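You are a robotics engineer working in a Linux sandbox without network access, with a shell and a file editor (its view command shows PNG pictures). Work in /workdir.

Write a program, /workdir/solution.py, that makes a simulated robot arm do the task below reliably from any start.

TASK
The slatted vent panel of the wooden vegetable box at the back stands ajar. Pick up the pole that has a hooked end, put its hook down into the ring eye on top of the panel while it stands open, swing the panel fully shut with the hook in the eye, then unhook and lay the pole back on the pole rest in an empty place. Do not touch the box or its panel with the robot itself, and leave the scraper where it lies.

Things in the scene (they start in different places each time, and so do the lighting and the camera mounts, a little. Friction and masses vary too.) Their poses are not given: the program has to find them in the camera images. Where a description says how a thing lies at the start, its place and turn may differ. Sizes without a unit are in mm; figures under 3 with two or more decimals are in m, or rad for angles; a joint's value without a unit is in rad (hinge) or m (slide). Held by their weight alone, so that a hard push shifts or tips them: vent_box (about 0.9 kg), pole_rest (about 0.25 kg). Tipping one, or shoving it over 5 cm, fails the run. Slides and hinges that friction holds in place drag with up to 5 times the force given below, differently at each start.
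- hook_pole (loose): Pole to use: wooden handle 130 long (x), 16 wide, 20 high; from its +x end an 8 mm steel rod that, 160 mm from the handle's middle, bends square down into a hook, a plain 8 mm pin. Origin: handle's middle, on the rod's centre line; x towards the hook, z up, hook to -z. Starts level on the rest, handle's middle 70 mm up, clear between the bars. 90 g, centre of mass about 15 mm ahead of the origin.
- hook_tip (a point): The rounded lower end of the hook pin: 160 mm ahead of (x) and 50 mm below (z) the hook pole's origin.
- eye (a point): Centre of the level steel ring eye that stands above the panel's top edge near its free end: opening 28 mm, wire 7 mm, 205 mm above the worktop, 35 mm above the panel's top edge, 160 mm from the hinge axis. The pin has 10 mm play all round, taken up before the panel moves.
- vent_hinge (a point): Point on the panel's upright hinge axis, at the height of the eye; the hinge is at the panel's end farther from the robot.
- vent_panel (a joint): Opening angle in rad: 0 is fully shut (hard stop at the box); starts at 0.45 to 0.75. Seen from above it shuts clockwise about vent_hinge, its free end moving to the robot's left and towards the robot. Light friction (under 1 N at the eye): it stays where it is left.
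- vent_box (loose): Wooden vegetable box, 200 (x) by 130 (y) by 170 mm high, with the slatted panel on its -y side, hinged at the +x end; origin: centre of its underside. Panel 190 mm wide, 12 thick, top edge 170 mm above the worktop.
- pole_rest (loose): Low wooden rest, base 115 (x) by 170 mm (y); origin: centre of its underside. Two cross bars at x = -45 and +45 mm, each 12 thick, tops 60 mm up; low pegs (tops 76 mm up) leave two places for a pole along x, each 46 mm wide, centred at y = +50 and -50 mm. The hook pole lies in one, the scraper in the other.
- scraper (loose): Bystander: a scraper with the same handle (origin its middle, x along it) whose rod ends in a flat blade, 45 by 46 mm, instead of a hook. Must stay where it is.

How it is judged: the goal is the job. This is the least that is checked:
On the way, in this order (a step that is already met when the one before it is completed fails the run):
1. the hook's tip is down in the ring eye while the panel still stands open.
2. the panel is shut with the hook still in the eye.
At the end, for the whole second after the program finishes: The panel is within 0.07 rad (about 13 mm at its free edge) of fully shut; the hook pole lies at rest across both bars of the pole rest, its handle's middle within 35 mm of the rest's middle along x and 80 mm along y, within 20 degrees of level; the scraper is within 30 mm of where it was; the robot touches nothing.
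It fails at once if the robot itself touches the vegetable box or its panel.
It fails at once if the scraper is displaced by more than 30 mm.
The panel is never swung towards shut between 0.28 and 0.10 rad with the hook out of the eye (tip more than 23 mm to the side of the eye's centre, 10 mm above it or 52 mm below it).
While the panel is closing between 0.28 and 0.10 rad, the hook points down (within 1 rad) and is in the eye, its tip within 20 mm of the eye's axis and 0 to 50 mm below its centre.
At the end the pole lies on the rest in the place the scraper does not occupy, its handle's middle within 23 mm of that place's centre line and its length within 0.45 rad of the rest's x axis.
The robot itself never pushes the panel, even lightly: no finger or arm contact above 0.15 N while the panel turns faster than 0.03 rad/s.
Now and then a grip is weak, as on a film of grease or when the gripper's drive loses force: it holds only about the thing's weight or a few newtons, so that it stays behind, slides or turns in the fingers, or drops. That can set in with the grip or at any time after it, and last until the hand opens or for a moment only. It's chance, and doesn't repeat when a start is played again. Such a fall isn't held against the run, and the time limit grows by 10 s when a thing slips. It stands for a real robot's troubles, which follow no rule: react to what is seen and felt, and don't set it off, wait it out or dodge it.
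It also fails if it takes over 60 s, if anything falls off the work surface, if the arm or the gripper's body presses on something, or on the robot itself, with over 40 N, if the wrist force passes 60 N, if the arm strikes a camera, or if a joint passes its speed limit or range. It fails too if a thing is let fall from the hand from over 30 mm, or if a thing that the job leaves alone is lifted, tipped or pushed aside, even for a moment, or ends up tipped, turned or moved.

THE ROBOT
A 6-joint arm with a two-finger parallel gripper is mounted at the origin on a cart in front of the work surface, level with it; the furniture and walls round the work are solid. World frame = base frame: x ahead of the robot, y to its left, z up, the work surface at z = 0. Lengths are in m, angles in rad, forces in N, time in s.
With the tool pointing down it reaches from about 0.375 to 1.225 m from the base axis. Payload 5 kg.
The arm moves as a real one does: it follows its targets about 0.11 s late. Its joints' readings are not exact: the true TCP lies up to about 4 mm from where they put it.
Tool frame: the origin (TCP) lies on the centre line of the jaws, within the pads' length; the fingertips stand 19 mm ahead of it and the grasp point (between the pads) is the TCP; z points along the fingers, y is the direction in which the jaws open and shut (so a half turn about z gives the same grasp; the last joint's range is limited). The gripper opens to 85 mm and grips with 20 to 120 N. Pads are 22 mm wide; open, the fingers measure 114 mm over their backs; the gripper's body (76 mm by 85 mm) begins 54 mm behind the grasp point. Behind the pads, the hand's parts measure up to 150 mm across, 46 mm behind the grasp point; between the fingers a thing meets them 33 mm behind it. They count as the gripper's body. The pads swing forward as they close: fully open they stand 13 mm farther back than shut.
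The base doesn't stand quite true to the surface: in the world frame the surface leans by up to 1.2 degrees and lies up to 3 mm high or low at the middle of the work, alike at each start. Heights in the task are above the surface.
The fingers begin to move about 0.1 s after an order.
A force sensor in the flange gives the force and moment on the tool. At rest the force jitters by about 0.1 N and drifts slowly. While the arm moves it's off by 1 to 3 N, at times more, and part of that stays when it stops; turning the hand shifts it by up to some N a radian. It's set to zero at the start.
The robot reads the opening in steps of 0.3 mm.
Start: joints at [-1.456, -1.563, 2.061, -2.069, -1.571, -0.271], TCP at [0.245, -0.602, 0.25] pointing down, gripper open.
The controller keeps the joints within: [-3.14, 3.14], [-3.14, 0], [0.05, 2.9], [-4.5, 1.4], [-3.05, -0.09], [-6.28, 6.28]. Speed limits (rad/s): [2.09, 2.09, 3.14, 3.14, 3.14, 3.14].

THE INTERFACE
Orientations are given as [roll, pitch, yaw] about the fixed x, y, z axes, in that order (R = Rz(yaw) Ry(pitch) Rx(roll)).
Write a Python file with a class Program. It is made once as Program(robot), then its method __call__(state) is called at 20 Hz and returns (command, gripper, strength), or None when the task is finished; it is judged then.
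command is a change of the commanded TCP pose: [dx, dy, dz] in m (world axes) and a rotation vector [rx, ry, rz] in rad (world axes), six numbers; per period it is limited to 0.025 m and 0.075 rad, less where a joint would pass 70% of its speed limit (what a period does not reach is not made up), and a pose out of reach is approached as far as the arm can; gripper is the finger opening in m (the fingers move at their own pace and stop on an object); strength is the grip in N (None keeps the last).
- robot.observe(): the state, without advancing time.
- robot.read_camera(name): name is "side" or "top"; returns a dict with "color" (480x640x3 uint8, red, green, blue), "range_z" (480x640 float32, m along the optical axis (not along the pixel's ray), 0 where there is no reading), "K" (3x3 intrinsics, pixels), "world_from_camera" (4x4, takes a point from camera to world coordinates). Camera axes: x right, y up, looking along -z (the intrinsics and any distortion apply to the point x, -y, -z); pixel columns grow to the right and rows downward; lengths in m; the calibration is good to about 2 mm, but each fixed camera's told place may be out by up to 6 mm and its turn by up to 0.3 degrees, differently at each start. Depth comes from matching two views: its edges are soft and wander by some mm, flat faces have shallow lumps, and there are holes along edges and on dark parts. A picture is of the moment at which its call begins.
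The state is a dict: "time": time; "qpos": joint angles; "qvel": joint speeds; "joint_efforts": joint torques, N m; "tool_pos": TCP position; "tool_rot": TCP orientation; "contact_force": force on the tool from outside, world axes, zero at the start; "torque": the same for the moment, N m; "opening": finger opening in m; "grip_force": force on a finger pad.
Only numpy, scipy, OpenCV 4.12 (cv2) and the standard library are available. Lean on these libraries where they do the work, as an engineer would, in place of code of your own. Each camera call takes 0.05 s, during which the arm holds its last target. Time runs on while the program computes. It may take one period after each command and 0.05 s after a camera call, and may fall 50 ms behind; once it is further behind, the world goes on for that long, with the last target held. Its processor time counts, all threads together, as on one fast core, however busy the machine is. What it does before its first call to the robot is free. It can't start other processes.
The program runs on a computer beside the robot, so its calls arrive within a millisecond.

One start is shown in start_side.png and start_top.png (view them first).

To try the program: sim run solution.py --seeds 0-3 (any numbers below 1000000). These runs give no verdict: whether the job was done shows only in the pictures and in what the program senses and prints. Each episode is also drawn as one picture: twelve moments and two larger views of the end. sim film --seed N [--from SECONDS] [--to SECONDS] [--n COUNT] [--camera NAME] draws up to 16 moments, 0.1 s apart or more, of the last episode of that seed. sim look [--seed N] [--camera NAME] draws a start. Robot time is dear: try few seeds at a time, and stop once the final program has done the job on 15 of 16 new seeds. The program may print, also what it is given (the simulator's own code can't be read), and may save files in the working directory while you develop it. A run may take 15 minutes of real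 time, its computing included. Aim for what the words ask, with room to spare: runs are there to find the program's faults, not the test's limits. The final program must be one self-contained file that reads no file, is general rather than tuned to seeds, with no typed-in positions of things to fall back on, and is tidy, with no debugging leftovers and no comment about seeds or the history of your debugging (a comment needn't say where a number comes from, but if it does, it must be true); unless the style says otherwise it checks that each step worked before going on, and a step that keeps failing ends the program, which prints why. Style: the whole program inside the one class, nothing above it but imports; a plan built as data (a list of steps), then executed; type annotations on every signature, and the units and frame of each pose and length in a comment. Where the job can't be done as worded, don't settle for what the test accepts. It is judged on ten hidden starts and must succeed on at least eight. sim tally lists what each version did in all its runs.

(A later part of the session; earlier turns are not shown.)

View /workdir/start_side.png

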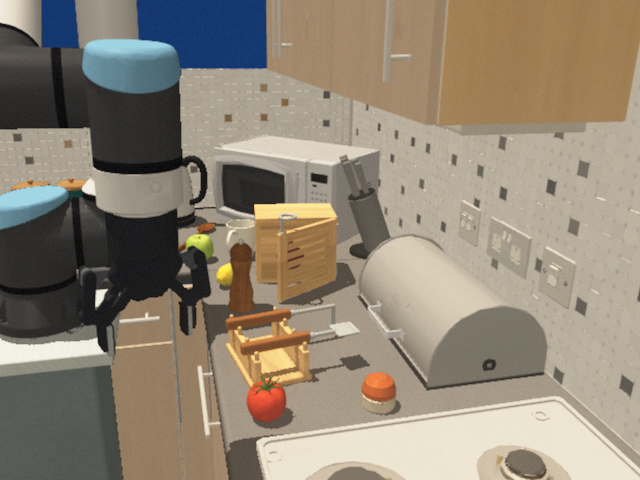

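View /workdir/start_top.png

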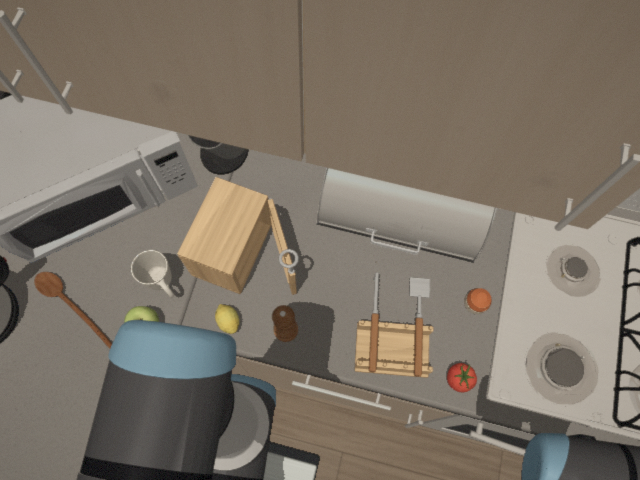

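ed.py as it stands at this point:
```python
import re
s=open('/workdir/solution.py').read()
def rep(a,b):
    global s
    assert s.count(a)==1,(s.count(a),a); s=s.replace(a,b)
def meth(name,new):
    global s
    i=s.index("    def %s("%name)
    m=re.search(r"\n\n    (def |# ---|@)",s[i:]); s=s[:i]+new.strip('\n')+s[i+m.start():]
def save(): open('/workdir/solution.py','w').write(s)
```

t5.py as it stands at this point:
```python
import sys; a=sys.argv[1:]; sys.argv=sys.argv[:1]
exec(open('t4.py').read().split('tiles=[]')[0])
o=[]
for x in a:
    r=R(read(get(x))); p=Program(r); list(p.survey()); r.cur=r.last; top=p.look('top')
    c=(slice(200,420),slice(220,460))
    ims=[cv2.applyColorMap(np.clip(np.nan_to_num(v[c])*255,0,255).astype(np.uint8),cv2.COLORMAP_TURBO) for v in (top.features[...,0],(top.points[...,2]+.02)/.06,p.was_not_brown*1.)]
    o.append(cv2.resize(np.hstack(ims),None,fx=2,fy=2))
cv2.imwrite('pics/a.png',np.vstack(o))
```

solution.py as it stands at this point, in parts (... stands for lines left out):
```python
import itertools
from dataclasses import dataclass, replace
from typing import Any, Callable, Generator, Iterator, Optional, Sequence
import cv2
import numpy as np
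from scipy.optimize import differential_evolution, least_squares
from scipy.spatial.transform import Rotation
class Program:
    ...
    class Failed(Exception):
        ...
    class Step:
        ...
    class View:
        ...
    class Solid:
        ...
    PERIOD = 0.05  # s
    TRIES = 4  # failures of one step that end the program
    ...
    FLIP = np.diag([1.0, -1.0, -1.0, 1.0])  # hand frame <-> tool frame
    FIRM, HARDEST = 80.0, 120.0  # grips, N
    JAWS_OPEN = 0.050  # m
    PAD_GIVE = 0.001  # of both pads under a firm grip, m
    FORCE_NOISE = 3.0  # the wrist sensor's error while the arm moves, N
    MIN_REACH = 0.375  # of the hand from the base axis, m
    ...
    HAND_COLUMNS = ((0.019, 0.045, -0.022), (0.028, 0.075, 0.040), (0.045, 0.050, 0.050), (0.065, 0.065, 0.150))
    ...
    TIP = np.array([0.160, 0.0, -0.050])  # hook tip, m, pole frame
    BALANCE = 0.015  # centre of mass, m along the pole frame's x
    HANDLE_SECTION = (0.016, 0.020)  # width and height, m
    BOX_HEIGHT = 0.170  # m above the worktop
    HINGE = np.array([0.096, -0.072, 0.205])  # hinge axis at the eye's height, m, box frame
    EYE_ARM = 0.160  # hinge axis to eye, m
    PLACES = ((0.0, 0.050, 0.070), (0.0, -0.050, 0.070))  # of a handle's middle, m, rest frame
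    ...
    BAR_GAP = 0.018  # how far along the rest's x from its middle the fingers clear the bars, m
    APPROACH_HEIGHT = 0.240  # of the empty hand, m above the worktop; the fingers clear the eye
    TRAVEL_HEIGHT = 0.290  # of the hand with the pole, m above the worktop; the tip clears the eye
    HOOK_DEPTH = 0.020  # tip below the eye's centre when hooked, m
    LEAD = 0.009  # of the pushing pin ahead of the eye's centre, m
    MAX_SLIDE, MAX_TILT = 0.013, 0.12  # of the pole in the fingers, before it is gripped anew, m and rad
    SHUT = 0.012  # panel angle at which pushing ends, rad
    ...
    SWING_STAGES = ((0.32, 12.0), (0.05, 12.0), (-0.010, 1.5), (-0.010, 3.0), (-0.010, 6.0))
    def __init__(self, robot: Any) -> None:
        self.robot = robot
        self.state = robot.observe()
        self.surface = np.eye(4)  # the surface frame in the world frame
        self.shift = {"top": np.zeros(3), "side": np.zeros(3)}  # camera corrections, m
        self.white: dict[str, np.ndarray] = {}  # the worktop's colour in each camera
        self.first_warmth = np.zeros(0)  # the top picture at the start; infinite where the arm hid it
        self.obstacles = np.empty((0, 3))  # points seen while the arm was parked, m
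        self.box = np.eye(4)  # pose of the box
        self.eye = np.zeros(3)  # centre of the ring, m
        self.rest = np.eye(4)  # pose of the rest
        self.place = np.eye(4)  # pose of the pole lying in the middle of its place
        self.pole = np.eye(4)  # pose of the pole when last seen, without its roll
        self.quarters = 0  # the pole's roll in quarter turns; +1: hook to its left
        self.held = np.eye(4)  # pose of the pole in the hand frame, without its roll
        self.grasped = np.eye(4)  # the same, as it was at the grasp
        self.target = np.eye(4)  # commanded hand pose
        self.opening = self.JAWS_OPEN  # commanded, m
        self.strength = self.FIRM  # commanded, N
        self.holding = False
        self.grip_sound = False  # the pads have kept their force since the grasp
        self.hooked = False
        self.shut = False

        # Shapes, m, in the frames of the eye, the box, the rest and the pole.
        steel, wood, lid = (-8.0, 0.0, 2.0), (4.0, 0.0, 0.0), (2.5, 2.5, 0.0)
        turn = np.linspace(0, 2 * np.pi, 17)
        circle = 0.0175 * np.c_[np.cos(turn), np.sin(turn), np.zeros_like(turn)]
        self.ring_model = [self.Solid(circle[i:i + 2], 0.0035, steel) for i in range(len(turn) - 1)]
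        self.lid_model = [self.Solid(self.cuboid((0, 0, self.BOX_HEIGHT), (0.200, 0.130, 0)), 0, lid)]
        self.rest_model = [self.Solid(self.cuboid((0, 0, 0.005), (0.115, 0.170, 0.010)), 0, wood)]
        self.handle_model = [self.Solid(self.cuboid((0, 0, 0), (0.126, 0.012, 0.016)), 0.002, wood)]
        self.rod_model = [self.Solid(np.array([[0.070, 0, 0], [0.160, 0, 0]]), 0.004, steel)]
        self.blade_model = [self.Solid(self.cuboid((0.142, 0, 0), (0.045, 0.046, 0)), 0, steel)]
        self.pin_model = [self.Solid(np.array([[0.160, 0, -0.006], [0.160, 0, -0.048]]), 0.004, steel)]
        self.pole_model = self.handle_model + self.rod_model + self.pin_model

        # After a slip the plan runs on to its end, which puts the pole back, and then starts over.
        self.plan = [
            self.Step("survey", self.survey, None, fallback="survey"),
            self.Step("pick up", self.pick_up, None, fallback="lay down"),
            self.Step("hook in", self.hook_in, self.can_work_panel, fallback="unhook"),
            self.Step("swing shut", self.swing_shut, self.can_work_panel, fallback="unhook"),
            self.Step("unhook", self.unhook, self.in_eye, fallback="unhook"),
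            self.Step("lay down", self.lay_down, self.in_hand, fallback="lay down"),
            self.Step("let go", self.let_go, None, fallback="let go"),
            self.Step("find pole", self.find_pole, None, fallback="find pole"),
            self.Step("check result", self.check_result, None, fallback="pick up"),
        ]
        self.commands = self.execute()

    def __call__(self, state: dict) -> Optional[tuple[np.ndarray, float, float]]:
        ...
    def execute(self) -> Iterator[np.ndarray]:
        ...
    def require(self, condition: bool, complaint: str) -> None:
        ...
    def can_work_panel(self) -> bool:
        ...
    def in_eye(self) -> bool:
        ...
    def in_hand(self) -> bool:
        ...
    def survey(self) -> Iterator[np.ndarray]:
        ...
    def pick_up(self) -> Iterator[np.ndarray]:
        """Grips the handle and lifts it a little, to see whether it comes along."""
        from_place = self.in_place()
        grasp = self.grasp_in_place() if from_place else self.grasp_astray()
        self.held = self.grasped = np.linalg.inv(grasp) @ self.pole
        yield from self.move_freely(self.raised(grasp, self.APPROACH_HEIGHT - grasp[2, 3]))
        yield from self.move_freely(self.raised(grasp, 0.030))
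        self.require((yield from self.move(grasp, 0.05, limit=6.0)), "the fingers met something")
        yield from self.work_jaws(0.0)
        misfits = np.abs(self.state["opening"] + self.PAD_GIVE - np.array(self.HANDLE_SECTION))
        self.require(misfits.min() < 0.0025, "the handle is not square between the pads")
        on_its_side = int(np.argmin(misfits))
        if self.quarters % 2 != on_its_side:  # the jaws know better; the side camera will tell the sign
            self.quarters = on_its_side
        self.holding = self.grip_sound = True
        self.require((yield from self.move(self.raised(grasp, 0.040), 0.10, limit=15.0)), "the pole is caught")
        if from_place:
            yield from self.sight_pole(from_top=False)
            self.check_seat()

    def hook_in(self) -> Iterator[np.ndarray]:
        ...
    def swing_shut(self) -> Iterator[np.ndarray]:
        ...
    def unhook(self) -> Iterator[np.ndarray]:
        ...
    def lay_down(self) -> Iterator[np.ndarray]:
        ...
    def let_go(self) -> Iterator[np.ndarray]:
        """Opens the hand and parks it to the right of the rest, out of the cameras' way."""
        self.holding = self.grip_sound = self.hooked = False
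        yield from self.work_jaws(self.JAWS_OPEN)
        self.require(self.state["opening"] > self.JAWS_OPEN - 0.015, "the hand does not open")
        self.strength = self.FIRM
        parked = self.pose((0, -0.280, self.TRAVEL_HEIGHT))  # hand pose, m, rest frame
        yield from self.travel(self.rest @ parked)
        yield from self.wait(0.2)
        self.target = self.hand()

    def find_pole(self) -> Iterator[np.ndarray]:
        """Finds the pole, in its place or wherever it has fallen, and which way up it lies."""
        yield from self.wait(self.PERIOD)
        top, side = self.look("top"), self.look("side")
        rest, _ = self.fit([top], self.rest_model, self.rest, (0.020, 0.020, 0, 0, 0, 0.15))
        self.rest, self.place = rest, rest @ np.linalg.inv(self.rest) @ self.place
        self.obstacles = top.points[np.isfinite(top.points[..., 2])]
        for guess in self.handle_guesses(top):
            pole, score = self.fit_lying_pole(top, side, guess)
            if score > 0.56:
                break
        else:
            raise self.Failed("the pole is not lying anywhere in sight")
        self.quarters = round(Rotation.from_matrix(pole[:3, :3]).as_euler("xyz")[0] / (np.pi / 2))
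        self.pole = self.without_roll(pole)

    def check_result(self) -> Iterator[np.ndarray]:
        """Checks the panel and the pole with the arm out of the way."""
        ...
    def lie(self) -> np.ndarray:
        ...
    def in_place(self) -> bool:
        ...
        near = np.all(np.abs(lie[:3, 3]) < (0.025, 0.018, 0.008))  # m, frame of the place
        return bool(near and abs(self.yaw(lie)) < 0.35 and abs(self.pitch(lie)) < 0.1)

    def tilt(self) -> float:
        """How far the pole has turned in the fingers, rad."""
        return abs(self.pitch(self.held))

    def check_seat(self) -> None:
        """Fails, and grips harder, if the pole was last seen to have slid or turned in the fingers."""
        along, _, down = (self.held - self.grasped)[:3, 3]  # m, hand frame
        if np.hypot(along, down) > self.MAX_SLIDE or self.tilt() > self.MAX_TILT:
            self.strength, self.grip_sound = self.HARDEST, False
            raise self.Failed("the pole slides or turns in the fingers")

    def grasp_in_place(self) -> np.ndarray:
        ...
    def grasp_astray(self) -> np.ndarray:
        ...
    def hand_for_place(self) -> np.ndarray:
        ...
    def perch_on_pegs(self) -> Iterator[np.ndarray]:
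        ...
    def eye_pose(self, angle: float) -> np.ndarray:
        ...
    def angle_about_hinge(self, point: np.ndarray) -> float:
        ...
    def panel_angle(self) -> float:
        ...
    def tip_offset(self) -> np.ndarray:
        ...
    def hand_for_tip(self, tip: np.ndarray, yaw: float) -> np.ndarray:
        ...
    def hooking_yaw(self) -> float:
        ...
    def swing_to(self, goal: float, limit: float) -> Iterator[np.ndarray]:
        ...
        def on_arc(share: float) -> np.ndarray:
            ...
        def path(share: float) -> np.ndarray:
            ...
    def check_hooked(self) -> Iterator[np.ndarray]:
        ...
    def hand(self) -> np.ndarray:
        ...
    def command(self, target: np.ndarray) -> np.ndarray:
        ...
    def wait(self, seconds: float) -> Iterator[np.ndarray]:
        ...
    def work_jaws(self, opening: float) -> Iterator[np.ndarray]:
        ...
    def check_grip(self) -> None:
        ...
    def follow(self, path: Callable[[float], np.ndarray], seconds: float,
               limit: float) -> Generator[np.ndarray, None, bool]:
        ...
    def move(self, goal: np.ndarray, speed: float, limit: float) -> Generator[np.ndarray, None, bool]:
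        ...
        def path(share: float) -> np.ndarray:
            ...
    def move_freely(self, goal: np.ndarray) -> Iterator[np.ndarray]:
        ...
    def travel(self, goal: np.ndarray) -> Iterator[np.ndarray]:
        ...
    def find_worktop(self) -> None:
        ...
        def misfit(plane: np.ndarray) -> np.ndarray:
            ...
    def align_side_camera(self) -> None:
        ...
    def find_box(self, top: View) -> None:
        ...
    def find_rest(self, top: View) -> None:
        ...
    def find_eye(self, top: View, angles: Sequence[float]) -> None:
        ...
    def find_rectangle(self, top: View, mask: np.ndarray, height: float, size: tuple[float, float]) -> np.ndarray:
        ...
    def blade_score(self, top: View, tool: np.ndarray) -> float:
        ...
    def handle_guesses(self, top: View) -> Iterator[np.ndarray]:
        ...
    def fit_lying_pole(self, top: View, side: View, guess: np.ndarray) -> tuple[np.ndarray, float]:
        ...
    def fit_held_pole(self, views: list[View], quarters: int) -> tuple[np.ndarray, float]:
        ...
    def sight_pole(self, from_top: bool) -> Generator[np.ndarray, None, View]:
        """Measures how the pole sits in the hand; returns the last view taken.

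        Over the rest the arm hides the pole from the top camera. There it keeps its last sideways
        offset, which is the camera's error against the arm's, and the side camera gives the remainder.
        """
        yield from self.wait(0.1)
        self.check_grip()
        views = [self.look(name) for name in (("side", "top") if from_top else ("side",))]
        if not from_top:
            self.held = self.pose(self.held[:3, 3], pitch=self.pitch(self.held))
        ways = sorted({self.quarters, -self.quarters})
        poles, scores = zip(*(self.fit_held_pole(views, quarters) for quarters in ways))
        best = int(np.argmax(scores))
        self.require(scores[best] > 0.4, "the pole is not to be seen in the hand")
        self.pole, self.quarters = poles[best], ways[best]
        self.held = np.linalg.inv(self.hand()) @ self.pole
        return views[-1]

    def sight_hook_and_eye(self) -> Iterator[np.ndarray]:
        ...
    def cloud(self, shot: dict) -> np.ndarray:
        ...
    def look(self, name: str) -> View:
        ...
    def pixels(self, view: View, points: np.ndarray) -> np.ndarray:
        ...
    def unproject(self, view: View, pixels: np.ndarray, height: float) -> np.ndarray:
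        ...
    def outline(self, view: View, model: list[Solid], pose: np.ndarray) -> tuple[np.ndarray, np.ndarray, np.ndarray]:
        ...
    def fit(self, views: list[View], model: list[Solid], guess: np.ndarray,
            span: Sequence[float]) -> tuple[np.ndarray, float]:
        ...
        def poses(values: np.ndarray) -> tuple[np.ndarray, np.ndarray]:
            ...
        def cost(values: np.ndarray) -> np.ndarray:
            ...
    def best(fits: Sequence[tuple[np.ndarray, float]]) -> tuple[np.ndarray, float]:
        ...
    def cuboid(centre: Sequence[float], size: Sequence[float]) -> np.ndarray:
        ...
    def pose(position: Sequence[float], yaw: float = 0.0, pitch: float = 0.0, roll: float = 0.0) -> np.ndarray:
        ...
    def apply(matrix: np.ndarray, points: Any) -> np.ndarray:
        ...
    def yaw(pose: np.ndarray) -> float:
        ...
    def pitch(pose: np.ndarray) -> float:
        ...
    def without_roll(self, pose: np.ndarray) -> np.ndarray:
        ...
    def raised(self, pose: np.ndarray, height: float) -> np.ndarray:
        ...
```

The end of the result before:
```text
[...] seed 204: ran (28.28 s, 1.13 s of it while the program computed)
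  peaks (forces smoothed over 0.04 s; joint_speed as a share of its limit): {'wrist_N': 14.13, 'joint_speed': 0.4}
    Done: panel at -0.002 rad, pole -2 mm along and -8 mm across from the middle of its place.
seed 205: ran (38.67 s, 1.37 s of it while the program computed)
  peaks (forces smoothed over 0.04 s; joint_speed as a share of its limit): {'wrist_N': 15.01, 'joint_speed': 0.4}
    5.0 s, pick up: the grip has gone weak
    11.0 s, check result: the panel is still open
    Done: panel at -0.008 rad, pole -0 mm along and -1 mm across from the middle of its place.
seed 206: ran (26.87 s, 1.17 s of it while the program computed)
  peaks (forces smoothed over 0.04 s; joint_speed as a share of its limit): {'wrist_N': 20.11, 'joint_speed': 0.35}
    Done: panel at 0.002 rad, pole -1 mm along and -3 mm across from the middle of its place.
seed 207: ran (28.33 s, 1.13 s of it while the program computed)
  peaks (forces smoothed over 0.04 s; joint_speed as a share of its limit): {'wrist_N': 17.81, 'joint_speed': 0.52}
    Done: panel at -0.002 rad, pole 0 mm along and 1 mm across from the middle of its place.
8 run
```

```bash
cd /workdir; sim run solution.py --seeds 208-215 | grep -v -e printed -e drawn; python3 -c "
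import cv2,numpy as np,glob
t=[]
for s in range(200,216):
    im=cv2.imread(sorted(glob.glob(f'pics/film_*_{s}.png'))[-1]); a=im[790:1060,130:490]; a=cv2.resize(a,None,fx=1.33,fy=1.33,interpolation=cv2.INTER_CUBIC); cv2.putText(a,str(s),(5,22),0,.8,(0,255,255),2); t.append(a)
cv2.imwrite('pics/a.png',np.vstack([np.hstack(t[i:i+4]) for i in range(0,16,4)]))"; sim tally | tail -8; md5sum solution.py
```

View /workdir/pics/a.png

```text
seed 208: ran (38.5 s, 1.4 s of it while the program computed)
  peaks (forces smoothed over 0.04 s; joint_speed as a share of its limit): {'wrist_N': 18.75, 'joint_speed': 0.38}
    5.1 s, pick up: the grip has gone weak
    11.0 s, check result: the panel is still open
    Done: panel at -0.000 rad, pole 0 mm along and -2 mm across from the middle of its place.
seed 209: ran (27.31 s, 1.06 s of it while the program computed)
  peaks (forces smoothed over 0.04 s; joint_speed as a share of its limit): {'wrist_N': 16.47, 'joint_speed': 0.5}
    Done: panel at -0.001 rad, pole -0 mm along and -3 mm across from the middle of its place.
seed 210: ran (37.46 s, 1.56 s of it while the program computed)
  peaks (forces smoothed over 0.04 s; joint_speed as a share of its limit): {'wrist_N': 15.23, 'joint_speed': 0.43}
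    5.1 s, pick up: the grip has gone weak
    11.2 s, check result: the panel is still open
    Done: panel at 0.002 rad, pole -1 mm along and 9 mm across from the middle of its place.
seed 211: ran (26.6 s, 1.0 s of it while the program computed)
  peaks (forces smoothed over 0.04 s; joint_speed as a share of its limit): {'wrist_N': 18.25, 'joint_speed': 0.34}
    Done: panel at -0.000 rad, pole -1 mm along and -2 mm across from the middle of its place.
seed 212: ran (26.47 s, 1.02 s of it while the program computed)
  peaks (forces smoothed over 0.04 s; joint_speed as a share of its limit): {'wrist_N': 20.85, 'joint_speed': 0.38}
    Done: panel at 0.005 rad, pole 2 mm along and -1 mm across from the middle of its place.
seed 213: ran (28.16 s, 1.01 s of it while the program computed)
  peaks (forces smoothed over 0.04 s; joint_speed as a share of its limit): {'wrist_N': 16.03, 'joint_speed': 0.38}
    Done: panel at 0.002 rad, pole -0 mm along and -5 mm across from the middle of its place.
seed 214: ran (27.69 s, 1.19 s of it while the program computed)
  peaks (forces smoothed over 0.04 s; joint_speed as a share of its limit): {'wrist_N': 8.25, 'joint_speed': 0.38}
    Done: panel at 0.002 rad, pole -2 mm along and -6 mm across from the middle of its place.
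seed 215: ran (37.41 s, 1.31 s of it while the program computed)
  peaks (forces smoothed over 0.04 s; joint_speed as a share of its limit): {'wrist_N': 22.2, 'joint_speed': 0.41}
    5.8 s, pick up: the grip has gone weak
    5.9 s, lay down: the pole has slipped out of the hand
    9.8 s, check result: the panel is still open
    Done: panel at 0.002 rad, pole -1 mm along and -0 mm across from the middle of its place.
8 run
version 12, dev.py: 2 runs, on seeds 0-1; peak wrist force 18 N, highest fall 4 mm, largest shift of a thing to be left alone 4 mm
version 13, dev.py: 4 runs, on seeds 12-15; peak wrist force 17 N, highest fall 178 mm, largest shift of a thing to be left alone 1 mm
version 14, dev.py: 1 runs, on seeds 15; peak wrist force 23 N, highest fall 148 mm, largest shift of a thing to be left alone 4 mm
version 15, dev.py: 3 runs, on seeds 15-17; peak wrist force 6 N, highest fall 224 mm, largest shift of a thing to be left alone 2 mm
version 16, dev.py: 2 runs, on seeds 15,17; peak wrist force 23 N, highest fall 232 mm, largest shift of a thing to be left alone 1 mm
version 17, solution.py: 8 runs, on seeds 100-107; peak wrist force 24 N, highest fall 0 mm, largest shift of a thing to be left alone 0 mm
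version 18, dev.py: 4 runs, on seeds 100-103; peak wrist force 25 N, highest fall 0 mm, largest shift of a thing to be left alone 0 mm
version 19, solution.py as it stands: 16 runs, on seeds 200-215; peak wrist force 29 N, highest fall 9 mm, largest shift of a thing to be left alone 13 mm
e623d174fae0227acba8bba64e733858  solution.py
```

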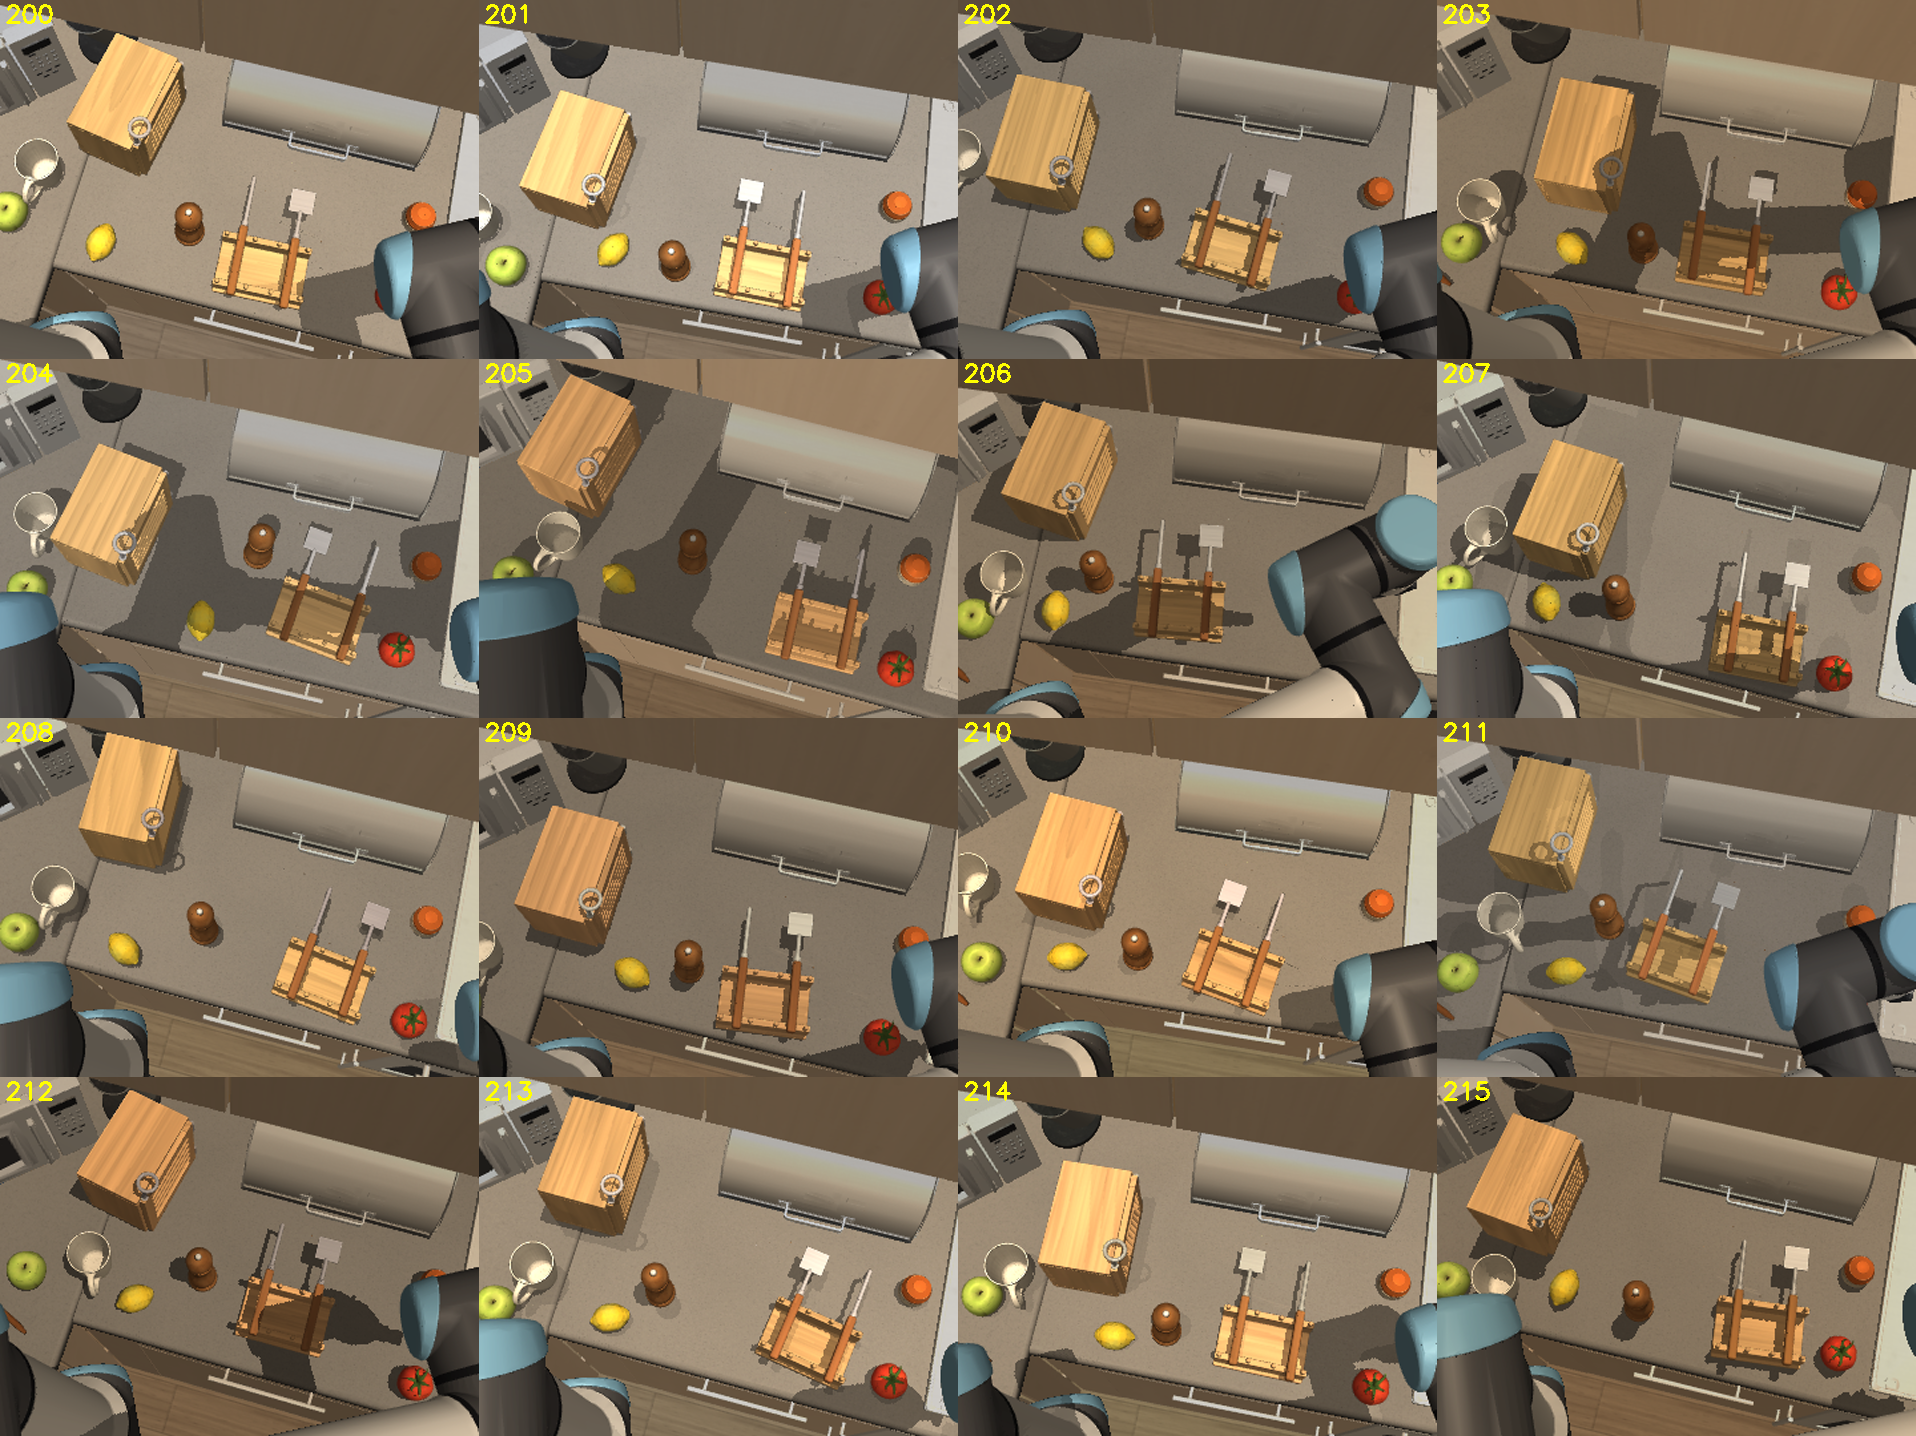

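```bash
cd /workdir; mkdir -p cmp; for s in $(seq 200 215); do f=$(sim film --seed $s --camera top --n 2 | sed 's/picture: //'); cp $f cmp/$s.png; done; python3 -c "
import cv2,numpy as np
t=[]
for s in range(200,216):
    im=cv2.imread(f'cmp/{s}.png'); h,w=im.shape[:2]
    a,b=im[:450,:600],im[:450,600:1200]
    f=lambda x:np.clip((np.log((x[...,2]+4.)/(x[...,0]+4.))-.1)*220,0,255)
    o=np.dstack([f(b),f(b),f(a)]).astype(np.uint8)[115:385,130:490]
    o=cv2.resize(o,None,fx=1.33,fy=1.33,interpolation=cv2.INTER_CUBIC); cv2.putText(o,str(s),(5,22),0,.8,(0,255,255),2); t.append(o)
print(h,w)
cv2.imwrite('pics/a.png',np.vstack([np.hstack(t[i:i+4]) for i in range(0,16,4)]))"
```

View /workdir/pics/a.png

```text
450 1200
```

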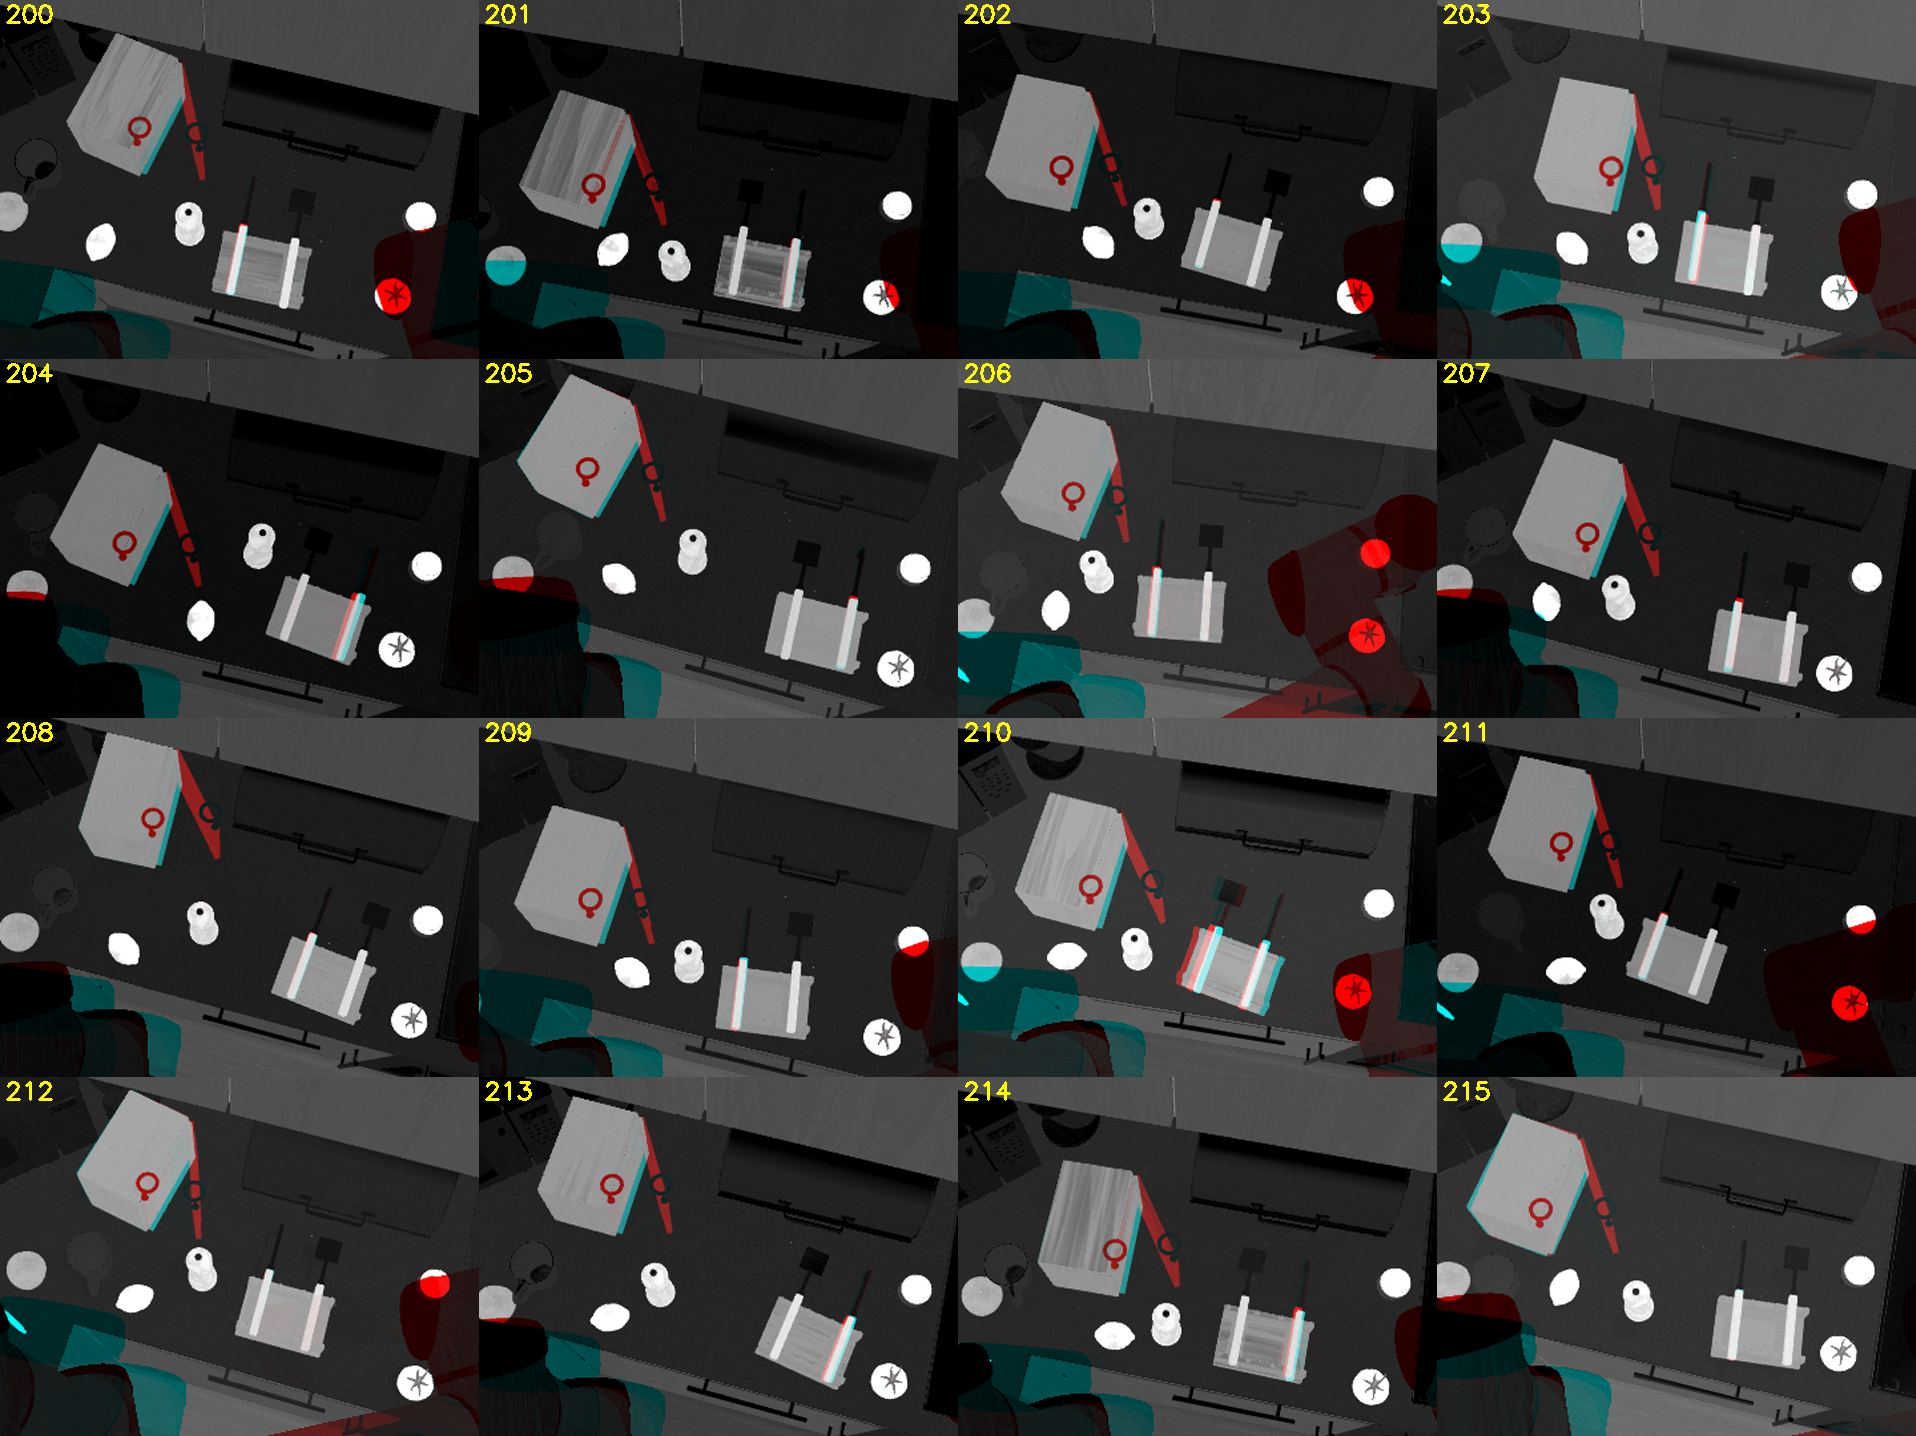

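```bash
cd /workdir; for r in "4.2 7.2" "7.2 17" "17 37.4"; do set -- $r; f=$(sim film --seed 210 --camera top --from $1 --to $2 --n 8 | sed 's/picture: //'); cp $f cmp/p$1.png; done; python3 -c "
import cv2,numpy as np
rows=[]
for n in ('4.2','7.2','17'):
    im=cv2.imread(f'cmp/p{n}.png'); print(im.shape); rows.append(im)
cv2.imwrite('pics/a.png',np.vstack(rows))"
```

View /workdir/pics/a.png

```text
(900, 1200, 3)
(900, 1200, 3)
(900, 1200, 3)
```

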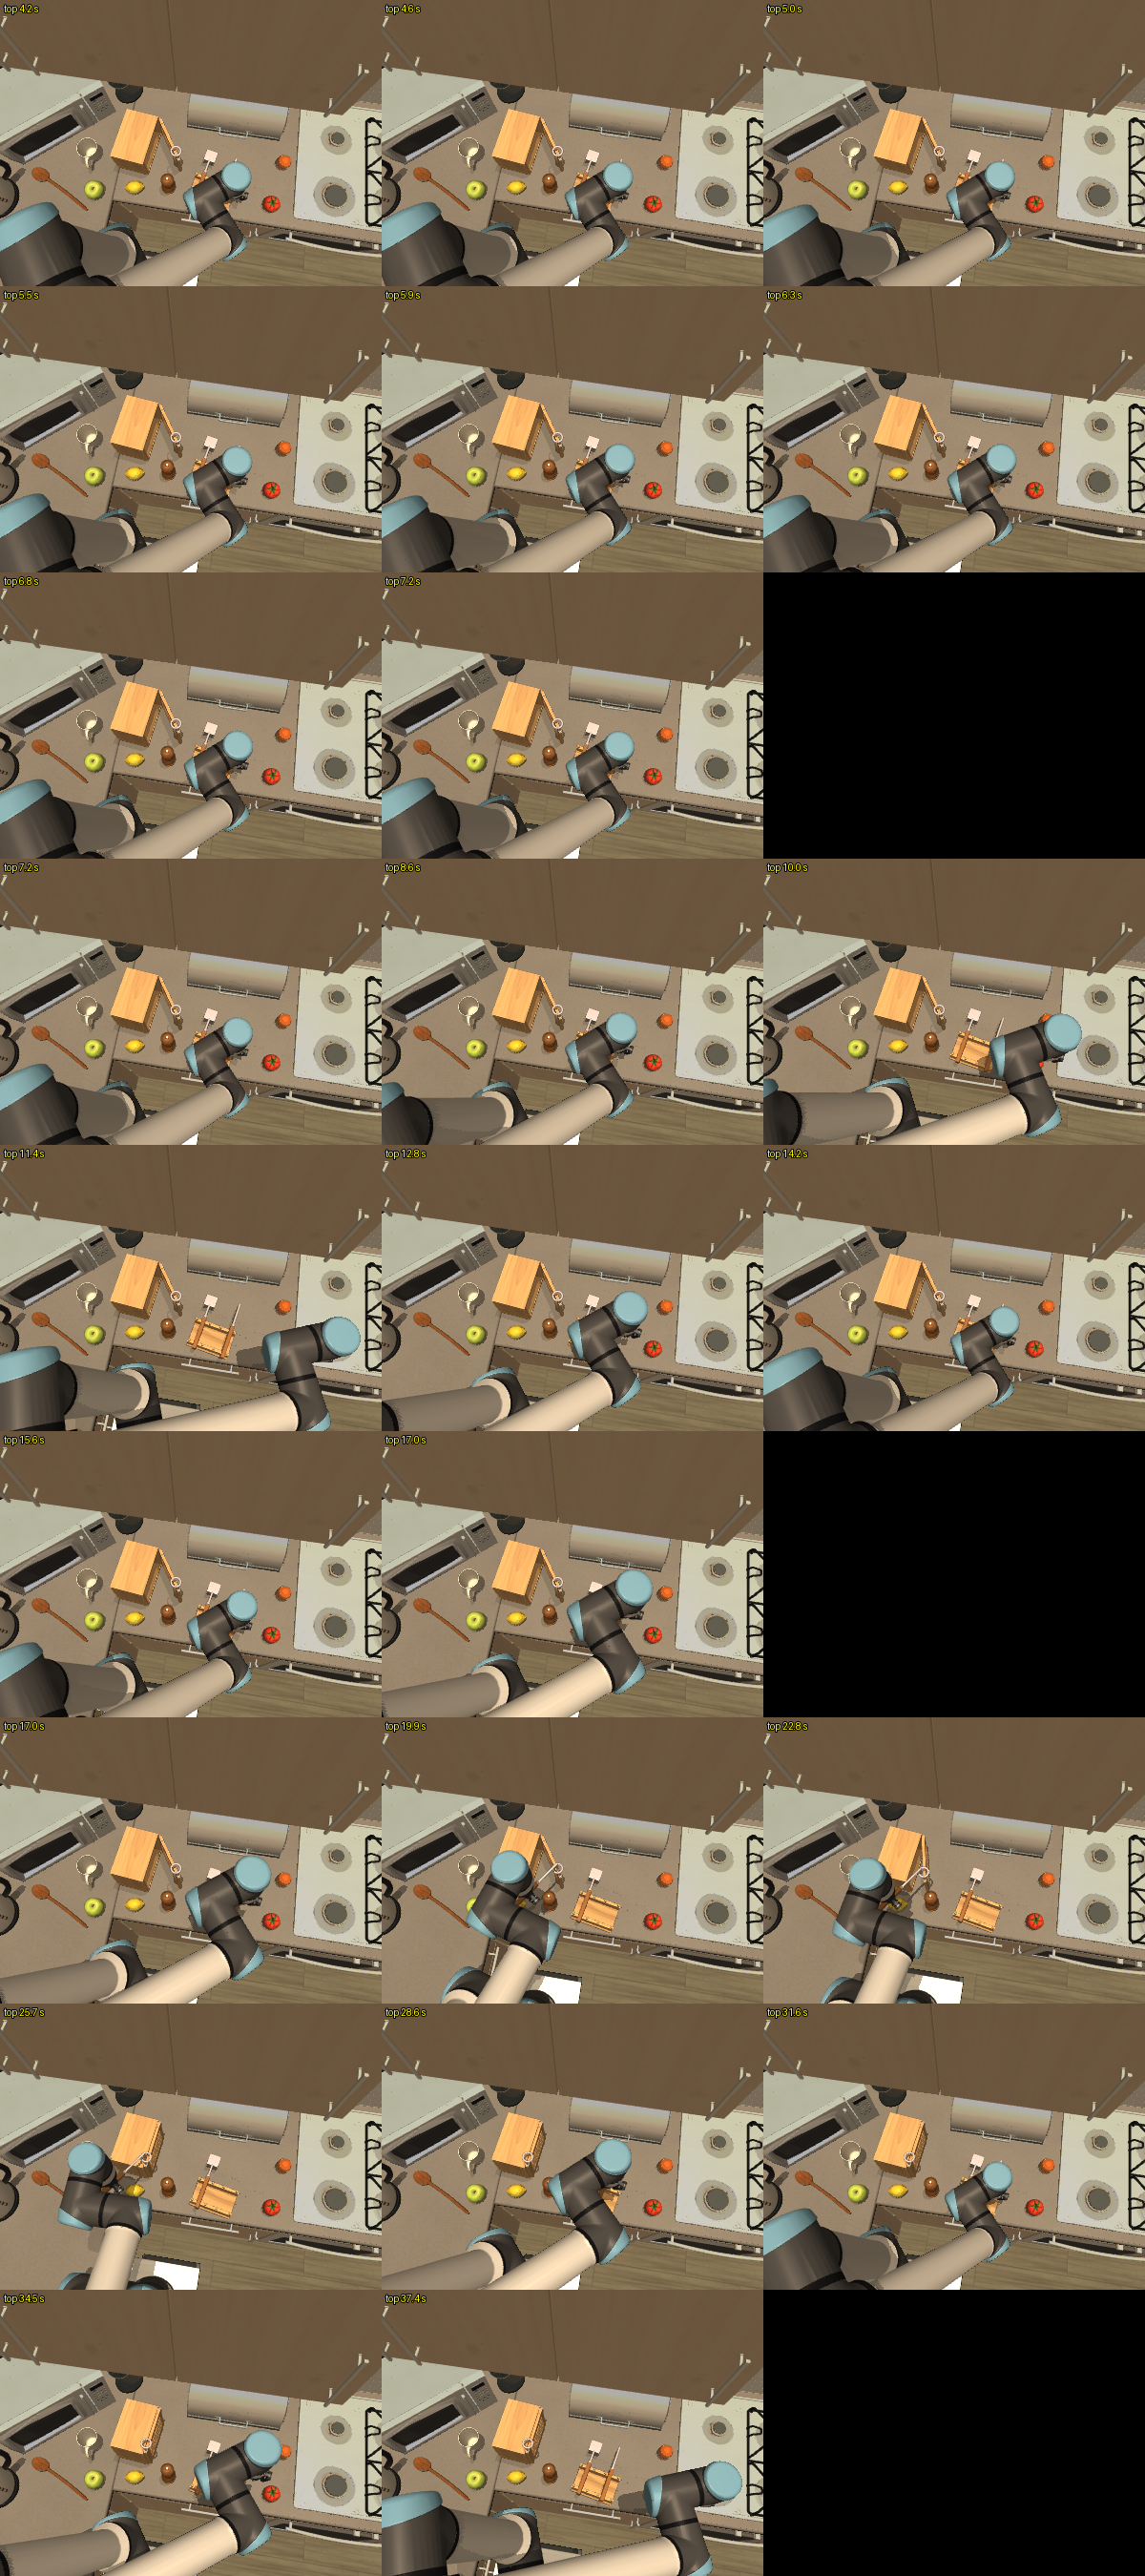

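```bash
cd /workdir; python3 - <<'E'
from ed import *
rep("        self.target = np.eye(4)  #","""        self.released: Optional[np.ndarray] = None  # hand pose at which the pole was left on the bars
        self.error = np.zeros(3)  # from where the arm has the pole to where the cameras see it, m
        self.target = np.eye(4)  #""")
rep("""        grasp = self.grasp_in_place() if from_place else self.grasp_astray()
""","""        grasp = self.pose(-self.error) @ (self.grasp_in_place() if from_place else self.grasp_astray())
""")
rep("""        self.holding = self.grip_sound = self.hooked = False
""","""        at_bars = self.quarters == 0 and np.linalg.norm((self.hand() - self.place)[:3, 3]) < 0.050
        self.released = self.hand() if at_bars else None
        self.holding = self.grip_sound = self.hooked = False
""")
rep("""        self.pole = self.without_roll(pole)
""","""        self.pole = self.without_roll(pole)
        if self.released is not None and self.quarters == 0 and self.in_place():
            self.note_error(self.released)
""")
rep("    def check_seat(",'''    def note_error(self, hand: np.ndarray) -> None:
        """The jaws centre the pole, so any sideways offset seen from this hand pose is the cameras' or the arm's."""
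        self.error = (np.linalg.inv(hand) @ self.pole)[1, 3] * hand[:3, 1]

    def check_seat(''')
rep("""        self.held = np.linalg.inv(self.hand()) @ self.pole
""","""        self.held = np.linalg.inv(self.hand()) @ self.pole
        self.note_error(self.hand())
""")
save()
E
awk 'length>120' solution.py
(cat solution.py logwrap.txt; cat <<'E'


_Logged = Program
class Program(_Logged):
    """dev only: reports a weak grip on the first lift"""
    def check_grip(self):
        if self.grip_sound and self.state['time']<7 and self.target[2,3]>0.068:
            self.strength, self.grip_sound = self.HARDEST, False
            raise self.Failed('pretended weak grip')
        super().check_grip()
    def find_pole(self):
        r=self.rest; yield from super().find_pole()
        print('lie',self.lie()[:2,3].round(4),'error',self.error.round(4),'rest moved',(self.rest-r)[:2,3].round(4))
E
) > dev.py; sim run dev.py --seeds 210-210; sim tally | tail -1
```

```text
seed 210: ran (53.68 s, 1.93 s of it while the program computed)
  peaks (forces smoothed over 0.04 s; joint_speed as a share of its limit): {'wrist_N': 22.84, 'joint_speed': 0.41}
  printed:
    /workdir/logs/1799222851_7b81.pkl
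    5.1 s, pick up: pretended weak grip
    lie [-0.0006 -0.0131] error [-0.0025 -0.0129 -0.    ] rest moved [0.0002 0.0001]
    11.0 s, check result: the panel is still open
    18.2 s, hook in: the grip has gone weak
    lie [-0.0004 -0.    ] error [-0.0025 -0.013  -0.    ] rest moved [ 0.     -0.0001]
    27.1 s, check result: the panel is still open
    lie [ 0.     -0.0028] error [-0.0025 -0.0127  0.    ] rest moved [0. 0.]
    Done: panel at -0.002 rad, pole 0 mm along and -3 mm across from the middle of its place.
    lie [ 0.     -0.0028  0.0008]
seed 210 drawn, picture: /workdir/pics/film_72_210.png
1 run
The program as it stands hasn't run.
```

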